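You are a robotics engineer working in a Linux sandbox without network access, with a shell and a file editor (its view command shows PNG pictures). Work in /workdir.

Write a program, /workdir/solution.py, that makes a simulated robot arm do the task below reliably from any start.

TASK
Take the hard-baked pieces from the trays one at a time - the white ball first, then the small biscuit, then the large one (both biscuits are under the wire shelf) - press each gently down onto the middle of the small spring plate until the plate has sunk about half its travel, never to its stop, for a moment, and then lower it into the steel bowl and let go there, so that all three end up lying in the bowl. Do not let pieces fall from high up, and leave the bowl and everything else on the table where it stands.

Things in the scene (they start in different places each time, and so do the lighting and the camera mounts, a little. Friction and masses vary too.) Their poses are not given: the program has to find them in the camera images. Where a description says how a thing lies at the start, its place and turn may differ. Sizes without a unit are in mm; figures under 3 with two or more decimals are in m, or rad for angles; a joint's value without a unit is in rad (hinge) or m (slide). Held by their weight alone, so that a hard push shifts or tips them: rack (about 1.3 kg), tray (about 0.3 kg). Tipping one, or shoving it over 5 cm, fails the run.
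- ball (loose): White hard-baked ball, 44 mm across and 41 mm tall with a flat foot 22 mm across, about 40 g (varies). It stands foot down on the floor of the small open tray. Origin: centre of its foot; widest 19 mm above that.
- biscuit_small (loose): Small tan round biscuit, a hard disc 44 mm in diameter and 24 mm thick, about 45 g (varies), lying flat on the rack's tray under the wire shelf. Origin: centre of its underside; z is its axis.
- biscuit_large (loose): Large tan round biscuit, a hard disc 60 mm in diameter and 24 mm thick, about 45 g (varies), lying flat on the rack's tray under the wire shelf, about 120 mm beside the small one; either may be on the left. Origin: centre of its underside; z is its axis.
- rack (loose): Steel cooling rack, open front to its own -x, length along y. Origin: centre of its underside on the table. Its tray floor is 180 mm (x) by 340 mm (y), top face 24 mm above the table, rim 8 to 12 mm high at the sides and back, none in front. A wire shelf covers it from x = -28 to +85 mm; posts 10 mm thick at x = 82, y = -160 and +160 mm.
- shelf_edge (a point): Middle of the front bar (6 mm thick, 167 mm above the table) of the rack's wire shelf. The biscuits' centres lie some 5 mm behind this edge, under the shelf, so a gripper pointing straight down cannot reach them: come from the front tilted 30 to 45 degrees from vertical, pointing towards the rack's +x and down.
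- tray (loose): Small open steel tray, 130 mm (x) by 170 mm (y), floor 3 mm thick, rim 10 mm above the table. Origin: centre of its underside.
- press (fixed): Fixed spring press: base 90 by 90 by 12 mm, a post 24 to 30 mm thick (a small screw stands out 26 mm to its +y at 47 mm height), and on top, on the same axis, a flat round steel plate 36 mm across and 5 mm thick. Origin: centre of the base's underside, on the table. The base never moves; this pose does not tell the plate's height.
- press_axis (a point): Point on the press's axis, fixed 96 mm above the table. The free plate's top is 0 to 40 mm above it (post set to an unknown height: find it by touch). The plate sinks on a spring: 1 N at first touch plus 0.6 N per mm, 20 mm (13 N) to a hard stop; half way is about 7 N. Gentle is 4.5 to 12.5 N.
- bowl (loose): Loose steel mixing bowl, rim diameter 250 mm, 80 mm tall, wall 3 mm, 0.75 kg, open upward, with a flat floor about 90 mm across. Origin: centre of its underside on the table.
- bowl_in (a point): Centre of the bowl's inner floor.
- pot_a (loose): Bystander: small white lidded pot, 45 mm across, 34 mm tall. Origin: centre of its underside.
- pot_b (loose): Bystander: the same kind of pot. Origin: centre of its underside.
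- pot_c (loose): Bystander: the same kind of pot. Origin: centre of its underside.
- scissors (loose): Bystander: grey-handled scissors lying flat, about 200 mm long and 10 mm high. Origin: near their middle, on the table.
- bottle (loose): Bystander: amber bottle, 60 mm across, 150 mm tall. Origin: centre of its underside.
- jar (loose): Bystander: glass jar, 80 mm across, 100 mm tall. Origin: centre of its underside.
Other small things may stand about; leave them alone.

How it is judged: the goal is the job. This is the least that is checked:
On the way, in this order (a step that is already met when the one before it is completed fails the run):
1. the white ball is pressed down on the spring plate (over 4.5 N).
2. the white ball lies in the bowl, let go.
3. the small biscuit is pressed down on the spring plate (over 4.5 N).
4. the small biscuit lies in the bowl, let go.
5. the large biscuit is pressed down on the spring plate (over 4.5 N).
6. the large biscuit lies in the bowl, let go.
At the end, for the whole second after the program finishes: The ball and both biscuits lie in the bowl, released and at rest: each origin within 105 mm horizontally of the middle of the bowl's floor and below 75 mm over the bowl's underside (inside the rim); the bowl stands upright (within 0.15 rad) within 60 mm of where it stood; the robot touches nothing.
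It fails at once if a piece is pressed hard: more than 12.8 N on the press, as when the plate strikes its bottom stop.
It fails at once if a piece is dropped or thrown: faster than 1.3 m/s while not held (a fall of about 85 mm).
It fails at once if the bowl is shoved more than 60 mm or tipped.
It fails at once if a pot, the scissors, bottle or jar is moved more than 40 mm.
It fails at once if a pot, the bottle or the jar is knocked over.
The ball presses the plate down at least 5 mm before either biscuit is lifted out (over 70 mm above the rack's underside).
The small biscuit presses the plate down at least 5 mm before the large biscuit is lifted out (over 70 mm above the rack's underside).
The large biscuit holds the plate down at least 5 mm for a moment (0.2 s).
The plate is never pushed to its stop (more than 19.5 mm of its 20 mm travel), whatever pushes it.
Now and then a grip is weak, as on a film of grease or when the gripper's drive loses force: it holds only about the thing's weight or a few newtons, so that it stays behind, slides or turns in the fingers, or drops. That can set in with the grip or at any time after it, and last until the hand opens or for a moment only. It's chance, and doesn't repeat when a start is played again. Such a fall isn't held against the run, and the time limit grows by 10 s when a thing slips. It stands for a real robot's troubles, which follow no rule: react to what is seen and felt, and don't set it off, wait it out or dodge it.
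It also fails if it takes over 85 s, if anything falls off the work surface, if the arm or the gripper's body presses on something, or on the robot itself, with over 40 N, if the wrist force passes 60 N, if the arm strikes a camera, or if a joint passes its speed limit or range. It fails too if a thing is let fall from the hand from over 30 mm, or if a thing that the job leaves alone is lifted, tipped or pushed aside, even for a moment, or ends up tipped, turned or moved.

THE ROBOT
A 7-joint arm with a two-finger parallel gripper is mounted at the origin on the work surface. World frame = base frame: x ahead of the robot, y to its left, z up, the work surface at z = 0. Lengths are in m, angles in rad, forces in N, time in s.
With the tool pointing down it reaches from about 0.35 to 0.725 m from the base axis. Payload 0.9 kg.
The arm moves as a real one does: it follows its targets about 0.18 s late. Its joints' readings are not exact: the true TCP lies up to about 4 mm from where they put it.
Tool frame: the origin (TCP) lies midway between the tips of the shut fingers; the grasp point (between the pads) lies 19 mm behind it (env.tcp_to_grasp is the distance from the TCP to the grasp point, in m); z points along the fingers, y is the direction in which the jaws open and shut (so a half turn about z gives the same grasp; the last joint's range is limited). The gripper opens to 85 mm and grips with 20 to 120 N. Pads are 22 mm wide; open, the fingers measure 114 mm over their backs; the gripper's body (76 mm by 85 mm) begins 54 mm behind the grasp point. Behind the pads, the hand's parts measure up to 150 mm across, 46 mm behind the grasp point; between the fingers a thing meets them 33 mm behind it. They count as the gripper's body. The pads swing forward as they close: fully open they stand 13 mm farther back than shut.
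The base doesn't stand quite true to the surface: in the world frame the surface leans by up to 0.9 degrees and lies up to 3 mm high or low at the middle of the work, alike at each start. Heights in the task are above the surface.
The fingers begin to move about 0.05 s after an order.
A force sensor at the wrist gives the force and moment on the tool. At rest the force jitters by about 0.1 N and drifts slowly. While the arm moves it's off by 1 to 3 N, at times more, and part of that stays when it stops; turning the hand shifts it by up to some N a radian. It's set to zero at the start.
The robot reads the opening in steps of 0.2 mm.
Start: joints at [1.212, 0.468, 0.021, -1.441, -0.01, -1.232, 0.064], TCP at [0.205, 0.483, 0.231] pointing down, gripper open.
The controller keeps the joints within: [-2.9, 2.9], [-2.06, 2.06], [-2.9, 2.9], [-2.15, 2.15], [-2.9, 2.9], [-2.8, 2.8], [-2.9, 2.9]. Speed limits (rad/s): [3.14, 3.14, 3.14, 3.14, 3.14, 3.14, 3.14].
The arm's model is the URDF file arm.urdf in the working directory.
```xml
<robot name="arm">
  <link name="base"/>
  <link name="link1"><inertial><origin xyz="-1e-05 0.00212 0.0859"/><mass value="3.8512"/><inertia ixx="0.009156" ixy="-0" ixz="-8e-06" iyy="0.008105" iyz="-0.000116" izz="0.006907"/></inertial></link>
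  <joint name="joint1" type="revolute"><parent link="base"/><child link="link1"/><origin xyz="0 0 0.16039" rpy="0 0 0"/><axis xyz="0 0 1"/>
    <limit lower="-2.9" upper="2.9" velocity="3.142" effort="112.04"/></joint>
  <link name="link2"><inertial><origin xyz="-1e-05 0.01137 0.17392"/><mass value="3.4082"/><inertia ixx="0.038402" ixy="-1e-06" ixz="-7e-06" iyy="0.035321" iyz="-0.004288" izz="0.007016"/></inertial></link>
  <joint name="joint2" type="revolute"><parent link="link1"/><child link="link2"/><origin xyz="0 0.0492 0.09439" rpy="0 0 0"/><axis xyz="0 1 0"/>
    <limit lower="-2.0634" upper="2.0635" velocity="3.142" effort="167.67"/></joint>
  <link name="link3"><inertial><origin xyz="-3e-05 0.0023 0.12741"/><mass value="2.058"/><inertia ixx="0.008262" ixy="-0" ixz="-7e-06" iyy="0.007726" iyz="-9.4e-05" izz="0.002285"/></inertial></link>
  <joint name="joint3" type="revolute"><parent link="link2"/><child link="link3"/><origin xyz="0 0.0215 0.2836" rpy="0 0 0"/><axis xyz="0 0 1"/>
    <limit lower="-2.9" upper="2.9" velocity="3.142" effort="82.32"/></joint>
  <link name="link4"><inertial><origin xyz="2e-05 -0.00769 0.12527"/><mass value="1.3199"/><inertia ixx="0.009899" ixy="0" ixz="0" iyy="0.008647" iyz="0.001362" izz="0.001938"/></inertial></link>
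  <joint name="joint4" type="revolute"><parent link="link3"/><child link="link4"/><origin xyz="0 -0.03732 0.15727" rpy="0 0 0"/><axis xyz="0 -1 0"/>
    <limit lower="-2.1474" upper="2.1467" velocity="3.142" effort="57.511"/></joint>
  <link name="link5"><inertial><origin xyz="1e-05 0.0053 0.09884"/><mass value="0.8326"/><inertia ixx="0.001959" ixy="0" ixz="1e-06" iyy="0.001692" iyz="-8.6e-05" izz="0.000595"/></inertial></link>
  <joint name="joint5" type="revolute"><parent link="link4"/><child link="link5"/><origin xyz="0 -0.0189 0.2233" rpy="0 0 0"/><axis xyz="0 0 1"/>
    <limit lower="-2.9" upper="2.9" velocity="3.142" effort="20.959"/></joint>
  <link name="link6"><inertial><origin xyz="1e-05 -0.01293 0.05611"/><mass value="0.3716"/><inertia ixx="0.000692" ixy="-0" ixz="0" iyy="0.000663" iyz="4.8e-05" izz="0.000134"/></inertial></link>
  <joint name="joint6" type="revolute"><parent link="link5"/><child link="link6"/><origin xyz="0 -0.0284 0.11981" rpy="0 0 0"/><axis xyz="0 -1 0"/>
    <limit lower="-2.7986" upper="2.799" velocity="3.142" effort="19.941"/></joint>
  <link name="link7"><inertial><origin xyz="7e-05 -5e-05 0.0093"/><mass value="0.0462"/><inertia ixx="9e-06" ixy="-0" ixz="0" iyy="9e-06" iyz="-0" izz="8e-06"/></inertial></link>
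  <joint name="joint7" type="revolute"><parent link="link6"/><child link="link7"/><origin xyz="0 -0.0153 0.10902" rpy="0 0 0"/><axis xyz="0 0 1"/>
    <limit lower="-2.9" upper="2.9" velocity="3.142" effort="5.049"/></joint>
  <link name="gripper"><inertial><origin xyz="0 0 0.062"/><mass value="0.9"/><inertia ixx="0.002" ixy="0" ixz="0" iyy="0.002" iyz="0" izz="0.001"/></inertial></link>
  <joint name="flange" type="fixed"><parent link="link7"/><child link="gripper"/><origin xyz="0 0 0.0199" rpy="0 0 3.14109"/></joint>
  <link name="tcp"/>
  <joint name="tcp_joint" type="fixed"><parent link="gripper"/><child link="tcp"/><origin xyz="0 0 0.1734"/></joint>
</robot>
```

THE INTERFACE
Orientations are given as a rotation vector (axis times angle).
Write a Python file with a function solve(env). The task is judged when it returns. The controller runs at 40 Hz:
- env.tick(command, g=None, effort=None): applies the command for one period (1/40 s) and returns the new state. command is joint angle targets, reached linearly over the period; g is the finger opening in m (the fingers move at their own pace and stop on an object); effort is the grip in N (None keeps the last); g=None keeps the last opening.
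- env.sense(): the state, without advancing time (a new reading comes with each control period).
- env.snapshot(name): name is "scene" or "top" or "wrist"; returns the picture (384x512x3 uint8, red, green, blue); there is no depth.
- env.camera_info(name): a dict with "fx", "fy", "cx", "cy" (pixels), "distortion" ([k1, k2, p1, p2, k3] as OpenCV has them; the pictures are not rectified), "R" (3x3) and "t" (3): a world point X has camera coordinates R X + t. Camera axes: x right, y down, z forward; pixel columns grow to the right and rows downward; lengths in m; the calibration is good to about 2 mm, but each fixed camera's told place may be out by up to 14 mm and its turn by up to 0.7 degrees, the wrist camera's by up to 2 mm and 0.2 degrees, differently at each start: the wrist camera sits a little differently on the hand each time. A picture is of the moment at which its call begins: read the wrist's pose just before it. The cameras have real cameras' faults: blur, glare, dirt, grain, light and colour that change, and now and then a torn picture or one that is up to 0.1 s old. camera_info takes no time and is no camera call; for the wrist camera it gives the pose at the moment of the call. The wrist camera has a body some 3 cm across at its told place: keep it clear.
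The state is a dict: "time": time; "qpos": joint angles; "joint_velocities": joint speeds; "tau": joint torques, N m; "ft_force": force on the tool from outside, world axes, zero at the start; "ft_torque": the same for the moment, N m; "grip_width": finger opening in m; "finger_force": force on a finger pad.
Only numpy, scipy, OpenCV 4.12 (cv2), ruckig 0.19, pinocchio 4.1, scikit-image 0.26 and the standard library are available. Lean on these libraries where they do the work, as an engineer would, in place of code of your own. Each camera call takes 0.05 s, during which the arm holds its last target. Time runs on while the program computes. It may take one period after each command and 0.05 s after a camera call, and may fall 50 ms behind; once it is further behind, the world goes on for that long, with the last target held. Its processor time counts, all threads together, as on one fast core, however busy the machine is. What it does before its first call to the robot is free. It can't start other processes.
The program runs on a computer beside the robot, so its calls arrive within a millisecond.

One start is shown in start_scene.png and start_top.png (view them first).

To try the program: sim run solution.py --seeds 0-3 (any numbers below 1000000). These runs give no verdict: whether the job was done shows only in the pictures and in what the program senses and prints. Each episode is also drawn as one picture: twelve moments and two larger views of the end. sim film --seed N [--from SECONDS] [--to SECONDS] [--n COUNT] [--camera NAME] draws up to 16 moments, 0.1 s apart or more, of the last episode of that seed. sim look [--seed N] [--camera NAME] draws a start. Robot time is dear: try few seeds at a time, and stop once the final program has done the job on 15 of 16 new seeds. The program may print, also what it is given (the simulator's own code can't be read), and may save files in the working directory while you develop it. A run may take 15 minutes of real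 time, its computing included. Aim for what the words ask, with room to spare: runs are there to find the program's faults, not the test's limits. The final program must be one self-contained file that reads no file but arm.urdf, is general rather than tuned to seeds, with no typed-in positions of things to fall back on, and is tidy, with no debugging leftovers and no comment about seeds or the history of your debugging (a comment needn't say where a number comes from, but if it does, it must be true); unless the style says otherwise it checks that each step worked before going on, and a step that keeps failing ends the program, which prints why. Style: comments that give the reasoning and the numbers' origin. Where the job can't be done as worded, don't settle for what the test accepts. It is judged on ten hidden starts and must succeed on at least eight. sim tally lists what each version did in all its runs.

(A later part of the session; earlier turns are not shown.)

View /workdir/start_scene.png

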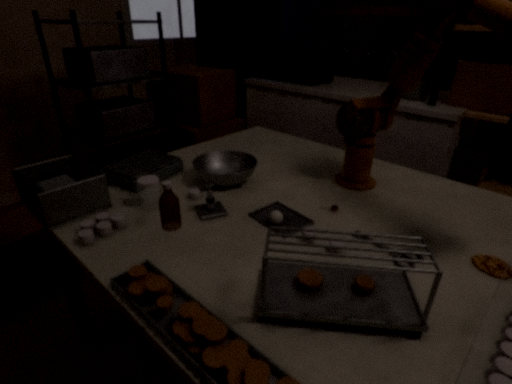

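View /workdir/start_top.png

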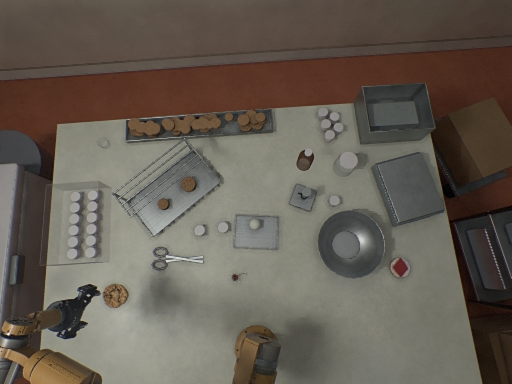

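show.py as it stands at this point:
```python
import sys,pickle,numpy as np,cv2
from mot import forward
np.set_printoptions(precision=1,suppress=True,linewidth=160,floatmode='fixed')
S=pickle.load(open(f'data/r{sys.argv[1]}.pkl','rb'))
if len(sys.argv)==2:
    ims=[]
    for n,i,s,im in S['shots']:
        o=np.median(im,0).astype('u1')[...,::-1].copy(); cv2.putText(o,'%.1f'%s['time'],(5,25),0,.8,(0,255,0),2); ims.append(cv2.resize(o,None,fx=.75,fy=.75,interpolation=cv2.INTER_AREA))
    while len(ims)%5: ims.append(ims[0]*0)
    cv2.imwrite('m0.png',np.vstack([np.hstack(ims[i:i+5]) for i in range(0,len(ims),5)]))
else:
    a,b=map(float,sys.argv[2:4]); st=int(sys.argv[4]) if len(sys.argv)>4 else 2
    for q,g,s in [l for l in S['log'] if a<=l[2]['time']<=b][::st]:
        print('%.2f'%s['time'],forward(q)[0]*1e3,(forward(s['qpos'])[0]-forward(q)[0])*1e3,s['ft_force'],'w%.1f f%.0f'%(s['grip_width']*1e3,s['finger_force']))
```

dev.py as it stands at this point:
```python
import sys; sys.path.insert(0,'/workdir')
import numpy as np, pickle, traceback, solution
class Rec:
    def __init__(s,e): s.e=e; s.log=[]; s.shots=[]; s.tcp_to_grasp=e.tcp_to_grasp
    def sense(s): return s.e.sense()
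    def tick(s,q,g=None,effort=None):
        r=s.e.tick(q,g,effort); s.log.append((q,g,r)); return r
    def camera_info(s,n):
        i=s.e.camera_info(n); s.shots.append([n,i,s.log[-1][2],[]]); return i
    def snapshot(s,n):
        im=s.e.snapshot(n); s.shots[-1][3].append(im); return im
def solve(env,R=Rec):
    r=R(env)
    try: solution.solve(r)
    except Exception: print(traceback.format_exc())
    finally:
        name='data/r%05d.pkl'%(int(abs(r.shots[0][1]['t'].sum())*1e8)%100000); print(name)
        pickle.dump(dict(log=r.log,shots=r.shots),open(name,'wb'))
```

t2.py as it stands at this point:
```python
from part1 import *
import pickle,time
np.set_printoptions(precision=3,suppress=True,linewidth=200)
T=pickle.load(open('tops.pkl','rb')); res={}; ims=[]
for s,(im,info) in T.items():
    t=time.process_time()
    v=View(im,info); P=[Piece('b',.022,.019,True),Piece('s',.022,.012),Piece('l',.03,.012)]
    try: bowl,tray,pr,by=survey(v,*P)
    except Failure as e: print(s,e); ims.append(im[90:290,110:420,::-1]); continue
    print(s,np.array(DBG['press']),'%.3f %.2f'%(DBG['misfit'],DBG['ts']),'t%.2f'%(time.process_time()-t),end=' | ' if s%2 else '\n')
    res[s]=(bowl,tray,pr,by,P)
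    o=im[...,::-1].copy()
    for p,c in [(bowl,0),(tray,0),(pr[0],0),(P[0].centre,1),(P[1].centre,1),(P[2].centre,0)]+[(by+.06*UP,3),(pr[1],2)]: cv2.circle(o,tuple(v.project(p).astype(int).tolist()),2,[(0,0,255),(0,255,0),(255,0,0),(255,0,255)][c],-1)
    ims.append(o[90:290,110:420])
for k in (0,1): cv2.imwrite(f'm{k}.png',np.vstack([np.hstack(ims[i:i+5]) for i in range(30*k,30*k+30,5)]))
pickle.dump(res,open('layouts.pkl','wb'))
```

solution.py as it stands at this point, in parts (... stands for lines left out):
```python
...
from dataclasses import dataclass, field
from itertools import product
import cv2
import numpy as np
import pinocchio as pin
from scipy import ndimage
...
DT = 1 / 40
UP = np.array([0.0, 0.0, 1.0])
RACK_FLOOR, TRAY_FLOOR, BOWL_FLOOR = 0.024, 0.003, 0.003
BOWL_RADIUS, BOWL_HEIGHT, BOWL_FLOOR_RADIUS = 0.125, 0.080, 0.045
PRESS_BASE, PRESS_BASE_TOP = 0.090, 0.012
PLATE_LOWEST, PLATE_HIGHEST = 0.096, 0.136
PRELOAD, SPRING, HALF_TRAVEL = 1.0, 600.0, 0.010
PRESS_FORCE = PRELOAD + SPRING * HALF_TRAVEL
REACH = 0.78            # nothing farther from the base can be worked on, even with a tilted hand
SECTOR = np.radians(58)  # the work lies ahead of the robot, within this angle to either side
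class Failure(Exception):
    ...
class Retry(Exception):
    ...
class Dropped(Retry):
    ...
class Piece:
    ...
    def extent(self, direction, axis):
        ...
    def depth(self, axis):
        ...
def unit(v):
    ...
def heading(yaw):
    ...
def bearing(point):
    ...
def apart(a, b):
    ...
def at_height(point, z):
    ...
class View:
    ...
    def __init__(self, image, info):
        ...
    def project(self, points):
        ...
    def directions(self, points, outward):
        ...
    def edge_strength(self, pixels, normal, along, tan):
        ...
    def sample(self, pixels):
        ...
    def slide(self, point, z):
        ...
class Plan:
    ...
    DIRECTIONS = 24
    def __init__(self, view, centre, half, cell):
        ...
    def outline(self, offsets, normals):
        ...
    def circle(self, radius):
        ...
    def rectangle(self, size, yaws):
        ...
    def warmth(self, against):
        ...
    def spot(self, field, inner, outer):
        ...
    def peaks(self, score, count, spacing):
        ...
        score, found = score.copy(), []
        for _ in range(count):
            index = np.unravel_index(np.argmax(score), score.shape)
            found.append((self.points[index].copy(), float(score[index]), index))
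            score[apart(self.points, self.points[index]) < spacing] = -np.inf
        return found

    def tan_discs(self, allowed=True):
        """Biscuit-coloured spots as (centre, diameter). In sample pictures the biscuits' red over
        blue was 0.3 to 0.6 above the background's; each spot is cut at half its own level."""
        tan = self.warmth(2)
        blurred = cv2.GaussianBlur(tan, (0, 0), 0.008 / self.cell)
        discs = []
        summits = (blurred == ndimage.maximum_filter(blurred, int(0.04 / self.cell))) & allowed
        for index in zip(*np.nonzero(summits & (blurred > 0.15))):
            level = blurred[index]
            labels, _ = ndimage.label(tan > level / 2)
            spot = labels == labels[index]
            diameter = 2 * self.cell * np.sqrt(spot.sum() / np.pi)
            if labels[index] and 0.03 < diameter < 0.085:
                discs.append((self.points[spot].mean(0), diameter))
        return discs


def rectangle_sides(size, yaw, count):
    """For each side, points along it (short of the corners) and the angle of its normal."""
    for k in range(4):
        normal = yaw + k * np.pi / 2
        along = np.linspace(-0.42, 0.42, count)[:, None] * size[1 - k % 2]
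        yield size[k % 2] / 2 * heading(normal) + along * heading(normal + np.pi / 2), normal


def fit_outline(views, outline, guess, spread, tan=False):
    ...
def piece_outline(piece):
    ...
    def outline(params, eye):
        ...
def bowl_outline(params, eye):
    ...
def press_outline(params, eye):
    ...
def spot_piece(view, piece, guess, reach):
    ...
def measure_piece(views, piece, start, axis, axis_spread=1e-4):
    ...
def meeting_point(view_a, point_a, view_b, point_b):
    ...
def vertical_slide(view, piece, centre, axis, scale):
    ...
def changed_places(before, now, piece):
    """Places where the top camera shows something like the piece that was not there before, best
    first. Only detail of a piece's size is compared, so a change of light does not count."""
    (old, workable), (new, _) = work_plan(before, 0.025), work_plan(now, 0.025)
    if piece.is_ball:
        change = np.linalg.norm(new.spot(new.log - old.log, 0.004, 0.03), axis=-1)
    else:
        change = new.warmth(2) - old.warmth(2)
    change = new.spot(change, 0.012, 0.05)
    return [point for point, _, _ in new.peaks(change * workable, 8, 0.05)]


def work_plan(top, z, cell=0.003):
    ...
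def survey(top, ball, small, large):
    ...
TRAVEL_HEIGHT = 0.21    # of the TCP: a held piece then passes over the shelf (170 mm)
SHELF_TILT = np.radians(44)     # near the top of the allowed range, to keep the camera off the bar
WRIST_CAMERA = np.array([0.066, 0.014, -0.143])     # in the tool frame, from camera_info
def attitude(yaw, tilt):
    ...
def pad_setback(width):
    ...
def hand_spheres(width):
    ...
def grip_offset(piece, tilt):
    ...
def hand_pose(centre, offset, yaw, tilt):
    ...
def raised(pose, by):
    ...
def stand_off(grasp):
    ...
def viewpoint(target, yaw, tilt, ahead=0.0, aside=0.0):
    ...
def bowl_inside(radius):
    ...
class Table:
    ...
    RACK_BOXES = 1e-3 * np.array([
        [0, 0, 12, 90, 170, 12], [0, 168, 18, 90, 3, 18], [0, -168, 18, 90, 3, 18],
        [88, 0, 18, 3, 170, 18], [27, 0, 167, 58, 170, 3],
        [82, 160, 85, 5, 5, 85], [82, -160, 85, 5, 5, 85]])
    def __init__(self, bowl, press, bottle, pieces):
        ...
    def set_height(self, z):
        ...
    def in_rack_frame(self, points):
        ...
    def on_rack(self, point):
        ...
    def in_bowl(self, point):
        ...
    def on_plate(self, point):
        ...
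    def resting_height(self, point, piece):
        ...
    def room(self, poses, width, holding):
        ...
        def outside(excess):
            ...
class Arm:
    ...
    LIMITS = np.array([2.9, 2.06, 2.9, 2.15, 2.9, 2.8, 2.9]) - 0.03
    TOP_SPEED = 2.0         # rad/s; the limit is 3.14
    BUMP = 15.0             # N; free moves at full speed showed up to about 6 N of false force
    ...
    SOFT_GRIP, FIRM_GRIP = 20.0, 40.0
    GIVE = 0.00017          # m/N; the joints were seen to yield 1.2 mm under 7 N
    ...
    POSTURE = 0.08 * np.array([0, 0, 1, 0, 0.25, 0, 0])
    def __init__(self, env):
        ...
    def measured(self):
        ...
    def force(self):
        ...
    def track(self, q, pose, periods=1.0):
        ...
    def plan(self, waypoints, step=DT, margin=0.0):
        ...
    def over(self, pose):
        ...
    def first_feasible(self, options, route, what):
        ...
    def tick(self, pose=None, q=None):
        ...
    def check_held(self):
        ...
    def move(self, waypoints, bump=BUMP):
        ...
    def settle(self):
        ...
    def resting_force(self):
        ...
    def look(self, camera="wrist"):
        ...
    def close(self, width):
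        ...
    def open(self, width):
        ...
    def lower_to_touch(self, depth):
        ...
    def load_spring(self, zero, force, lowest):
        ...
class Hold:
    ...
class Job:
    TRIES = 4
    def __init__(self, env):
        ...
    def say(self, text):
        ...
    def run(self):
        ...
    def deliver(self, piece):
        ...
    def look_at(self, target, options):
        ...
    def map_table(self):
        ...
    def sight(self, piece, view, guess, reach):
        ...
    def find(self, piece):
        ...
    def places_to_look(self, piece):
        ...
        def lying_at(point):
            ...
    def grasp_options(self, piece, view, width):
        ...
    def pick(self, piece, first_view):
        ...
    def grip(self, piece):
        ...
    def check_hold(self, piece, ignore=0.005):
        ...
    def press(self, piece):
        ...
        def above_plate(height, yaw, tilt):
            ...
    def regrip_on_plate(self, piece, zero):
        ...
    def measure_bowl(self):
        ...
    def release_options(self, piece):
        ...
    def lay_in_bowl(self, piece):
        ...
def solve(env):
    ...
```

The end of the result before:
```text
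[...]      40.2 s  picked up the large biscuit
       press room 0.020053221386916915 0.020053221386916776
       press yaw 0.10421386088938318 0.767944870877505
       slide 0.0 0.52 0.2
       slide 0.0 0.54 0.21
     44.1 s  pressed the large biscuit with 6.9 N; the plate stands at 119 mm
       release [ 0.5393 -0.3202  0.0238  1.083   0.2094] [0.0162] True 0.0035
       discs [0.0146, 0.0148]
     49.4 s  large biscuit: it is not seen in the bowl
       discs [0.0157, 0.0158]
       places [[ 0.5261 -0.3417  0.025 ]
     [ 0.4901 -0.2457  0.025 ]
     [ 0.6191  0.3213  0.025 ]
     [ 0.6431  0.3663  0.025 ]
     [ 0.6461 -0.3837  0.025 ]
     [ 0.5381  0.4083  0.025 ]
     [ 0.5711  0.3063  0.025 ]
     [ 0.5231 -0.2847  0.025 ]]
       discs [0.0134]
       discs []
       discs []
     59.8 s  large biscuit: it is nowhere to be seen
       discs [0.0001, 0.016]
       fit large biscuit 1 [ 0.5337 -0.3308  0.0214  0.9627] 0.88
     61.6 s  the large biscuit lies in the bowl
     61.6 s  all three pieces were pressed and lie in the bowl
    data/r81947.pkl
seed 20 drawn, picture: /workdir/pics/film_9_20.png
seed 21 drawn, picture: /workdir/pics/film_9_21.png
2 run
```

```bash
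cd /workdir; python show.py 03002
```

View /workdir/m0.png

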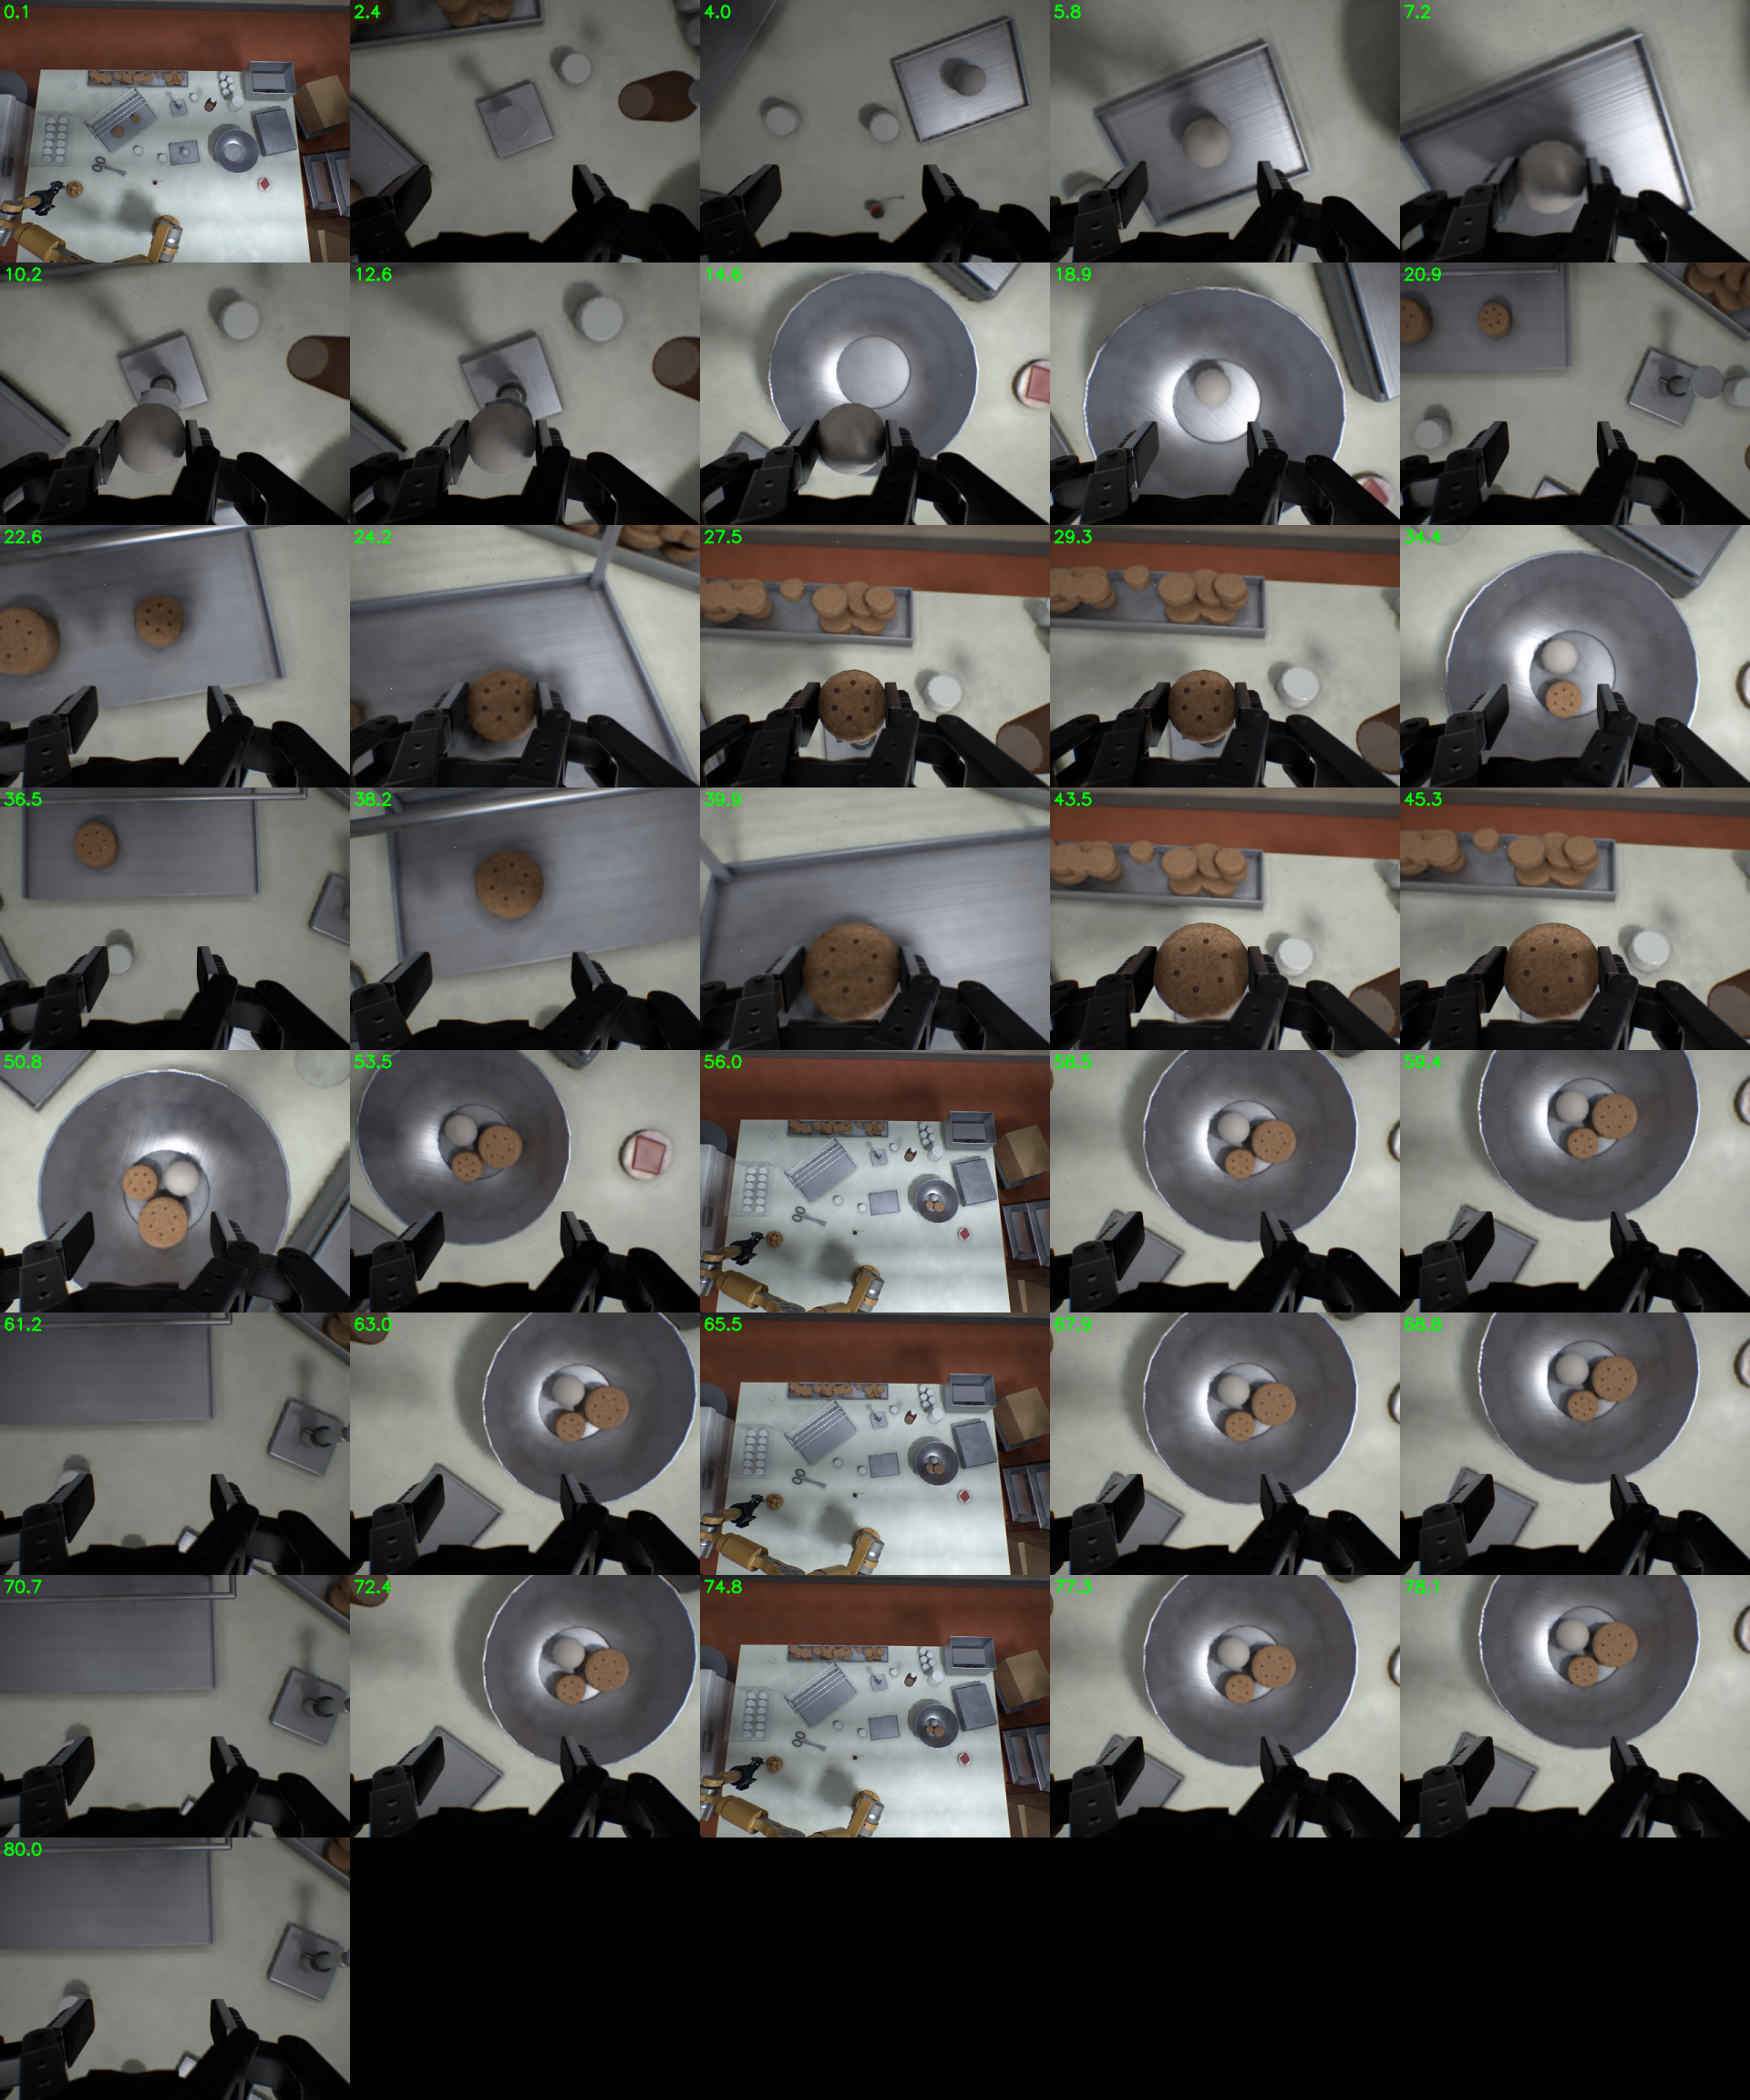

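```bash
cd /workdir; cat > edlib.py <<'E'
s=open('solution.py').read()
def rep(a,b):
    global s
    assert s.count(a)==1,(s.count(a),a)
    s=s.replace(a,b)
def between(a,b,new):
    global s
    i=s.index(a); j=s.index(b,i) if b else len(s)
    s=s[:i]+new+s[j:]
def save(): open('solution.py','w').write(s)
E
python - <<'E'
from edlib import *
between("    def tan_discs","def rectangle_sides",'''    def tan_discs(self, allowed):
        """Biscuit-coloured spots as (centre, diameter). In sample pictures the biscuits' red over
        blue was 0.3 to 0.6 above the background's; each spot is cut at half its own level."""
        tan = self.warmth(2)
        blurred = cv2.GaussianBlur(tan, (0, 0), 0.008 / self.cell)
        summits = (blurred == ndimage.maximum_filter(blurred, int(0.03 / self.cell))) & allowed
        discs = []
        for index in zip(*np.nonzero(summits & (blurred > 0.15))):
            labels, _ = ndimage.label(ndimage.binary_fill_holes(tan > blurred[index] / 2))
            if labels[index]:
                for points in self.split(labels == labels[index]):
                    diameter = 2 * self.cell * np.sqrt(len(points) / np.pi)
                    if 0.03 < diameter < 0.08:
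                        discs.append((points.mean(0), diameter))
        return discs

    def split(self, spot):
        """A spot's points, in two parts if it is two biscuits that touch: that is, if a second
        large circle fits into it beside the largest."""
        inset = ndimage.distance_transform_edt(spot)[spot] * self.cell
        points = self.points[spot]
        beyond_first = apart(points, points[inset.argmax()]) - inset.max()
        rest = inset * (beyond_first > 0.6 * inset)
        if rest.max() < 0.015:
            return [points]
        first = beyond_first < apart(points, points[rest.argmax()]) - rest.max()
        return [points[first], points[~first]]


''')
rep("change = new.warmth(2) - old.warmth(2)","change = np.maximum(new.warmth(2) - old.warmth(2), 0)")
save()
E
cat > t5.py <<'E'
from solution import *
import pickle
T=pickle.load(open('tops.pkl','rb')); L=pickle.load(open('layouts.pkl','rb'))
for s,(im,info) in T.items():
    P=[Piece('b',.022,.019,True),Piece('s',.022,.012),Piece('l',.03,.012)]
    bowl,pr,bo=survey(View(im,info),*P); o=L[s]
    e=np.array([apart(bowl,o[0]),apart(P[0].centre,o[1]),apart(pr[0],o[2][0]),apart(bo,o[3]),apart(P[1].centre,o[4][1].centre),apart(P[2].centre,o[4][2].centre)])
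    if e.max()>.01: print(s,e.round(3),bo)
for n in ('03002','81947'):
  S=pickle.load(open(f'data/r{n}.pkl','rb'))
  for c,i,st,im in S['shots']:
    if 49<st['time']<55 and c=='wrist':
        v=View(np.median(im,0),i); g=np.array([.41,-.41,.022]) if n=='03002' else np.array([.535,-.325,.022])
        for p in P[1:]: print(spot_piece(v,p,g,.06))
E
python t5.py; sim run dev.py --seeds 100-103
```

```text
26 [0.    0.    0.    0.377 0.    0.   ] [0.4292211  0.04992375 0.        ]
66 [0.    0.    0.    0.453 0.    0.   ] [ 0.35791083 -0.127741    0.        ]
   discs [0.0146, 0.0021, 0.0147, 0.0021]
[ 0.41258878 -0.36331676  0.022     ]
   discs [0.0014, 0.0181, 0.0013, 0.0181]
[ 0.40104515 -0.41726072  0.022     ]
   discs [0.0154, 0.0012, 0.0154, 0.0012]
[ 0.41298769 -0.36103967  0.022     ]
   discs [0.0006, 0.0172, 0.0006, 0.0172]
[ 0.40188918 -0.41396539  0.022     ]
   discs [0.0156, 0.0014, 0.0157, 0.0013]
[ 0.53048562 -0.27207877  0.022     ]
   discs [0.0004, 0.0174, 0.0003, 0.0173]
[ 0.53305689 -0.3296105   0.022     ]
   discs [0.0163, 0.0009, 0.0164, 0.0008]
[ 0.53096107 -0.27153557  0.022     ]
   discs [0.0003, 0.0169, 0.0004, 0.0168]
[ 0.53351071 -0.32772571  0.022     ]
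seed 100: ran (50.75 s, 0.23 s of it while the program computed)
  peaks (forces smoothed over 0.04 s; joint_speed as a share of its limit): {'wrist_N': 11.23, 'joint_speed': 0.57}
  printed:
       press [ 0.623 -0.171  0.   ] [ 0.6243 -0.1493 -0.0036  0.2647] 0.7744331359863281 0.9375
       ball score 0.55
       fit ball 1 [ 0.4282 -0.0424  0.022   0.9864] 0.96
       grasp [ 0.4282 -0.0424  0.0092 -0.0988  0.    ] [0.0846] rack yaw 0.22886101783802748
       ball score 0.37
       fit ball 2 [ 0.4291 -0.0444  0.0238  0.9841] 0.77
       closed 0.04246 19.328591872472316 [-2.7071  1.5393 11.9104]
       fit ball 1 [ 0.4303 -0.0437  0.0242  0.9716] 0.77
       hand [ 0.0009 -0.0009  0.    ]
      8.4 s  picked up the ball
       press room 0.002000000000000038 0.001999999999999955
       press yaw -0.23499208938742477 0.0
       slide 0.0 0.78 0.48
       slide 0.0 0.81 0.42
     12.0 s  pressed the ball with 7.1 N; the plate stands at 130 mm
       bowl [ 0.4113 -0.3225  0.0018] [ 0.4104 -0.322  -0.0065] 0.8333333333333334
       release [ 0.4371 -0.3259  0.011  -0.1417  0.    ] [0.0131] True 0.0014
       ball score 0.64
       fit ball 1 [ 0.4376 -0.325   0.0268  0.9643] 1.0
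     18.1 s  the ball lies in the bowl
       discs [0.0012]
       fit small biscuit 1 [0.6673 0.1347 0.0378 0.9607] 0.98
       grasp [0.6775 0.1356 0.0372 0.0892 0.7679] [0.0168] rack yaw 0.22886101783802748
       discs [0.0005]
       fit small biscuit 2 [0.6679 0.1327 0.0426 0.9412] 0.83
       closed 0.041688 19.935914892121218 [-1.338  -0.2863  2.0429]
       fit small biscuit 1 [0.6687 0.133  0.0435 0.9157] 1.0
       hand [ 0.0004 -0.0003  0.0004]
     24.9 s  picked up the small biscuit
       press room 0.01206787255971576 0.012067872559715646
       press yaw -0.060459164187991826 0.767944870877505
       slide -0.001 0.73 0.34
       slide -0.001 0.74 0.34
     28.3 s  pressed the small biscuit with 6.8 N; the plate stands at 135 mm
       release [ 0.4017 -0.3065  0.0197 -0.9271  0.384 ] [0.019] True 0.0055
       discs [0.0021]
       fit small biscuit 1 [ 0.3943 -0.2972  0.0198  0.9783] 1.0
       ball score 0.79
       fit ball 1 [ 0.4373 -0.3237  0.0268  0.9651] 1.0
     32.5 s  the small biscuit lies in the bowl
       discs [0.0005]
       fit large biscuit 1 [0.6405 0.2498 0.0378 0.9689] 0.96
       grasp [0.6527 0.2509 0.0352 0.0892 0.7679] [0.0143] rack yaw 0.22886101783802748
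       discs [0.0006]
       fit large biscuit 2 [0.6415 0.2489 0.0404 0.9607] 0.88
       closed 0.0579 21.002386298496276 [-2.1515  0.4482  0.8789]
       fit large biscuit 1 [0.6421 0.2492 0.0409 0.9505] 0.79
       hand [ 0.0002 -0.0003  0.0002]
     39.6 s  picked up the large biscuit
       press room 0.020053221386916887 0.02005322138691679
       press yaw -0.060459164187991826 0.767944870877505
       slide 0.0 0.5 0.19
       slide 0.0 0.5 0.22
     43.5 s  pressed the large biscuit with 6.7 N; the plate stands at 131 mm
       release [ 0.3927 -0.3446  0.0237  0.9055  0.384 ] [0.016] True 0.0012
       discs [0.0001, 0.0177, 0.0004, 0.0174]
       fit large biscuit 1 [ 0.3853 -0.3529  0.0198  1.0045] 0.96
       ball score 0.66
       fit ball 1 [ 0.4381 -0.325   0.0268  0.9717] 1.0
       discs [0.0161, 0.0016]
       fit small biscuit 1 [ 0.3945 -0.2985  0.0198  0.9666] 0.96
     49.3 s  the large biscuit lies in the bowl
     49.3 s  all three pieces were pressed and lie in the bowl
    data/r91561.pkl
seed 101: ran (50.37 s, 0.27 s of it while the program computed)
  peaks (forces smoothed over 0.04 s; joint_speed as a share of its limit): {'wrist_N': 11.94, 'joint_speed': 0.54}
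  printed:
       press [ 0.626 -0.105  0.   ] [ 0.6145 -0.1051 -0.0019  0.1855] 0.7888163924217224 0.9166666666666666
       ball score 0.86
       fit ball 1 [0.4166 0.0609 0.022  0.9595] 1.0
       grasp [0.4166 0.0609 0.0092 0.1451 0.    ] [0.1656] rack yaw 0.6769771473046573
       ball score 0.48
       fit ball 2 [0.4181 0.0596 0.0228 0.9821] 0.73
       closed 0.04246 19.049716216650268 [-0.1181  0.3283 12.1109]
       fit ball 1 [0.419  0.0605 0.0232 1.0093] 0.9
       hand [ 0.0008 -0.0008  0.    ]
      8.3 s  picked up the ball
       press room 0.002000000000000045 0.0019999999999999758
       press yaw -0.16943588901028211 0.0
       slide 0.0 0.73 0.47
       slide 0.0 0.73 0.49
     12.0 s  pressed the ball with 6.9 N; the plate stands at 130 mm
       bowl [ 0.5106 -0.3321  0.0008] [ 0.5139 -0.3271 -0.0053] 0.9027777777777778
       release [ 0.5409 -0.3282  0.01   -0.0432  0.    ] [0.0131] True 0.0016
       ball score 0.47
       fit ball 1 [ 0.5416 -0.3271  0.0258  0.9855] 0.94
     18.1 s  the ball lies in the bowl
       discs [0.002]
       fit small biscuit 1 [0.5724 0.3598 0.0368 0.9624] 1.0
       grasp [0.5813 0.365  0.0361 0.5374 0.7679] [0.0168] rack yaw 0.6769771473046573
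       discs [0.0001]
       fit small biscuit 2 [0.5739 0.3588 0.0406 0.9509] 0.81
       closed 0.042074 19.98617720673792 [ 1.2343 -0.6387  3.6448]
       fit small biscuit 1 [0.5748 0.3585 0.0414 0.9471] 0.98
       hand [ 0.0002 -0.0002  0.0002]
     25.2 s  picked up the small biscuit
       press room 0.012067872559715722 0.012067872559715642
       press yaw 0.005097036189150833 0.767944870877505
       slide 0.0 0.66 0.31
       slide 0.0 0.69 0.32
     29.0 s  pressed the small biscuit with 6.8 N; the plate stands at 133 mm
       release [ 0.5053 -0.3107  0.0187 -0.5668  0.384 ] [0.0154] True 0.0045
       discs [0.0023]
       fit small biscuit 1 [ 0.4942 -0.3035  0.0188  0.9778] 1.0
       ball score 0.58
       fit ball 1 [ 0.5439 -0.3268  0.0258  0.9841] 0.75
     33.2 s  the small biscuit lies in the bowl
       discs [0.0024]
       fit large biscuit 1 [0.6459 0.2683 0.0368 0.9734] 1.0
       grasp [0.6564 0.2745 0.0341 0.5374 0.7679] [0.0144] rack yaw 0.6769771473046573
       discs [0.0001]
       fit large biscuit 2 [0.6471 0.2671 0.0405 0.9603] 0.94
       closed 0.058093 20.593870505690575 [-0.3875 -0.2929  4.5196]
       fit large biscuit 1 [0.6478 0.2678 0.041  0.9637] 0.94
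       hand [ 0.0004 -0.0004  0.0004]
     40.2 s  picked up the large biscuit
       press room 0.020053221386916887 0.02005322138691679
       press yaw 0.005097036189150833 0.767944870877505
       slide -0.001 0.49 0.22
       slide -0.001 0.52 0.23
     43.9 s  pressed the large biscuit with 6.9 N; the plate stands at 132 mm
       release [ 0.4978 -0.3524  0.0211  1.004   0.2094] [0.0162] True 0.0049
       discs [0.0002, 0.018, 0.0006, 0.0178]
       fit large biscuit 1 [ 0.4921 -0.3618  0.0188  1.0144] 1.0
       ball score 0.54
       fit ball 1 [ 0.5406 -0.3267  0.0258  1.0041] 0.75
       discs [0.0166, 0.0019]
       fit small biscuit 1 [ 0.4946 -0.3052  0.0188  0.976 ] 1.0
     48.9 s  the large biscuit lies in the bowl
     48.9 s  all three pieces were pressed and lie in the bowl
    data/r13663.pkl
seed 102: ran (51.65 s, 0.23 s of it while the program computed)
  peaks (forces smoothed over 0.04 s; joint_speed as a share of its limit): {'wrist_N': 13.21, 'joint_speed': 0.52}
  printed:
       press [0.65 0.   0.  ] [ 0.6251 -0.0108 -0.0112  0.3988] 0.7876610159873962 1.0
       ball score 0.45
       fit ball 1 [ 0.4499 -0.0263  0.022   0.9726] 0.92
       grasp [ 0.4499 -0.0263  0.0092 -0.0583  0.    ] [0.0781] rack yaw 0.7716188761876156
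       ball score 0.75
       fit ball 2 [ 0.4503 -0.0246  0.0261  0.9611] 0.96
       closed 0.04246 19.075736021368357 [-1.8557  1.6427 13.0963]
       fit ball 1 [ 0.4507 -0.0251  0.0265  0.9923] 0.67
       hand [0.0001 0.0005 0.    ]
      8.3 s  picked up the ball
       press room 0.002000000000000045 0.001999999999999969
       press yaw -0.016694063043812123 0.0
       slide -0.001 0.56 0.4
       slide -0.003 0.58 0.41
     12.3 s  pressed the ball with 7.1 N; the plate stands at 122 mm
       bowl [ 0.4338 -0.3224  0.0041] [ 0.4389 -0.317  -0.0031] 0.8194444444444444
       release [ 0.4658 -0.3198  0.0133 -0.1019  0.    ] [0.0131] True 0.0014
       ball score 0.65
       fit ball 1 [ 0.4657 -0.3188  0.0291  0.9361] 1.0
     18.5 s  the ball lies in the bowl
       discs [0.001]
       fit small biscuit 1 [0.5853 0.335  0.0401 0.9516] 1.0
       grasp [0.5936 0.341  0.0394 0.632  0.7679] [0.0168] rack yaw 0.7716188761876156
       discs [0.0017]
       fit small biscuit 2 [0.5868 0.3355 0.0407 0.9435] 0.94
       closed 0.042267 20.037981718196534 [-0.5901 -0.3341  1.4326]
       fit small biscuit 1 [0.5881 0.3368 0.0412 0.9348] 0.98
       hand [ 0.0011 -0.0006  0.001 ]
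     25.6 s  picked up the small biscuit
       press room 0.012067872559715743 0.012067872559715646
       press yaw 0.15783886215562082 0.767944870877505
       slide 0.0 0.68 0.31
       slide 0.0 0.72 0.28
     29.3 s  pressed the small biscuit with 6.8 N; the plate stands at 121 mm
       release [ 0.4313 -0.3001  0.022  -0.6255  0.384 ] [0.0154] True -0.0005
       discs [0.0035]
       fit small biscuit 1 [ 0.4223 -0.2939  0.0221  0.9541] 1.0
       ball score 0.56
       fit ball 1 [ 0.4665 -0.3186  0.0291  1.016 ] 0.6
     34.2 s  the small biscuit lies in the bowl
       discs [0.0011]
       fit large biscuit 1 [0.6682 0.2505 0.0401 0.9654] 1.0
       grasp [0.6781 0.2577 0.0374 0.632  0.7679] [0.0138] rack yaw 0.7716188761876156
       discs [0.0014]
       fit large biscuit 2 [0.6695 0.251  0.0403 0.9584] 0.92
       closed 0.058286 20.59307492338121 [-1.2288 -0.1167  3.9039]
       fit large biscuit 1 [0.671  0.2529 0.0409 0.9523] 0.9
       hand [ 0.0013 -0.0007  0.0012]
     41.0 s  picked up the large biscuit
       press room 0.0200532213869169 0.02005322138691681
       press yaw 0.15783886215562082 0.767944870877505
       slide 0.0 0.55 0.24
       slide 0.0 0.58 0.25
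     44.5 s  pressed the large biscuit with 6.6 N; the plate stands at 120 mm
       release [ 0.4251 -0.3438  0.0244  1.2071  0.2094] [0.0144] True -0.0002
       discs [0.0016]
       fit large biscuit 1 [ 0.4233 -0.3513  0.0221  0.9842] 1.0
       ball score 0.57
       fit ball 1 [ 0.4669 -0.3185  0.0291  1.0761] 0.69
       discs [0.0037]
       fit small biscuit 1 [ 0.4219 -0.2923  0.0221  0.948 ] 1.0
     50.2 s  the large biscuit lies in the bowl
     50.2 s  all three pieces were pressed and lie in the bowl
    data/r86575.pkl
seed 103: ran (51.85 s, 0.23 s of it while the program computed)
  peaks (forces smoothed over 0.04 s; joint_speed as a share of its limit): {'wrist_N': 11.08, 'joint_speed': 0.51}
  printed:
       press [ 0.584 -0.099  0.   ] [ 0.5789 -0.1284 -0.01    1.2788] 0.6003770232200623 0.8958333333333334
       ball score 0.87
       fit ball 1 [ 0.4629 -0.1113  0.022   0.9835] 1.0
       grasp [ 0.4629 -0.1113  0.0092 -0.2359  0.    ] [0.0209] rack yaw 0.7140627946100078
       ball score 0.43
       fit ball 2 [ 0.4638 -0.1099  0.0265  0.9725] 0.81
       closed 0.042267 19.607745539979078 [-2.2075  0.0878 10.9892]
       fit ball 1 [ 0.4657 -0.1106  0.027   0.9492] 0.94
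       hand [0.0017 0.0001 0.    ]
      8.1 s  picked up the ball
       press room 0.002000000000000059 0.001999999999999962
       press yaw -0.2168640320359156 0.0
       slide 0.0 0.71 0.36
       slide 0.0 0.74 0.38
     12.1 s  pressed the ball with 7.1 N; the plate stands at 117 mm
       bowl [ 0.349  -0.3566  0.0045] [ 0.3445 -0.345  -0.0072] 0.8888888888888888
       release [ 0.3705 -0.352   0.0137 -0.2626  0.    ] [0.0131] True 0.0012
       ball score 0.52
       fit ball 1 [ 0.3704 -0.3521  0.0295  0.9632] 0.94
     18.2 s  the ball lies in the bowl
       discs [0.0023]
       fit small biscuit 1 [0.6359 0.1123 0.0405 0.9739] 0.98
       grasp [0.6445 0.1179 0.0399 0.5744 0.7679] [0.0168] rack yaw 0.7140627946100078
       discs [0.001]
       fit small biscuit 2 [0.6371 0.1119 0.0427 0.9555] 0.94
       closed 0.041881 19.934438173659146 [-1.1558 -0.4503  2.2759]
       fit small biscuit 1 [0.639  0.1126 0.0431 0.9315] 0.96
       hand [0.0011 0.0005 0.0011]
     25.0 s  picked up the small biscuit
       press room 0.012067872559715732 0.01206787255971566
       press yaw 0.1322018183629503 0.767944870877505
       slide -0.001 0.72 0.3
       slide 0.002 0.72 0.31
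     28.4 s  pressed the small biscuit with 7.5 N; the plate stands at 117 mm
       release [ 0.339  -0.3265  0.0232 -0.7862  0.2094] [0.0169] True -0.0003
       discs [0.001]
       fit small biscuit 1 [ 0.328  -0.3193  0.0225  0.989 ] 1.0
       ball score 0.57
       fit ball 1 [ 0.3688 -0.3506  0.0295  0.9577] 0.94
     34.1 s  the small biscuit lies in the bowl
       discs [0.0023]
       fit large biscuit 1 [0.554  0.2065 0.0405 0.9748] 0.96
       grasp [0.5607 0.2167 0.0379 0.9933 0.7679] [0.0081] rack yaw 0.7140627946100078
       discs [0.0004]
       fit large biscuit 2 [0.5563 0.2068 0.0414 0.969 ] 0.79
       closed 0.058093 20.219370222184807 [-1.4464 -1.4457  5.3681]
       fit large biscuit 1 [0.5576 0.2083 0.0418 0.9684] 0.75
       hand [0.0013 0.0002 0.0013]
     41.4 s  picked up the large biscuit
       press room 0.020053221386916894 0.02005322138691679
       press yaw 0.1322018183629503 0.767944870877505
       slide -0.001 0.57 0.27
       slide -0.001 0.59 0.28
     45.0 s  pressed the large biscuit with 7.0 N; the plate stands at 116 mm
       release [ 0.3204 -0.3691  0.0247  0.7846  0.2094] [0.0142] True -0.0002
       discs [0.0, 0.016]
       fit large biscuit 1 [ 0.3146 -0.3752  0.0225  1.0072] 1.0
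       ball score 0.57
       fit ball 1 [ 0.37   -0.3516  0.0295  0.9605] 0.92
       discs [0.0001]
       fit small biscuit 1 [ 0.329  -0.3202  0.0225  0.9902] 1.0
     50.4 s  the large biscuit lies in the bowl
     50.4 s  all three pieces were pressed and lie in the bowl
    data/r08312.pkl
seed 100 drawn, picture: /workdir/pics/film_13_100.png
seed 101 drawn, picture: /workdir/pics/film_13_101.png
seed 102 drawn, picture: /workdir/pics/film_13_102.png
seed 103 drawn, picture: /workdir/pics/film_13_103.png
4 run
```

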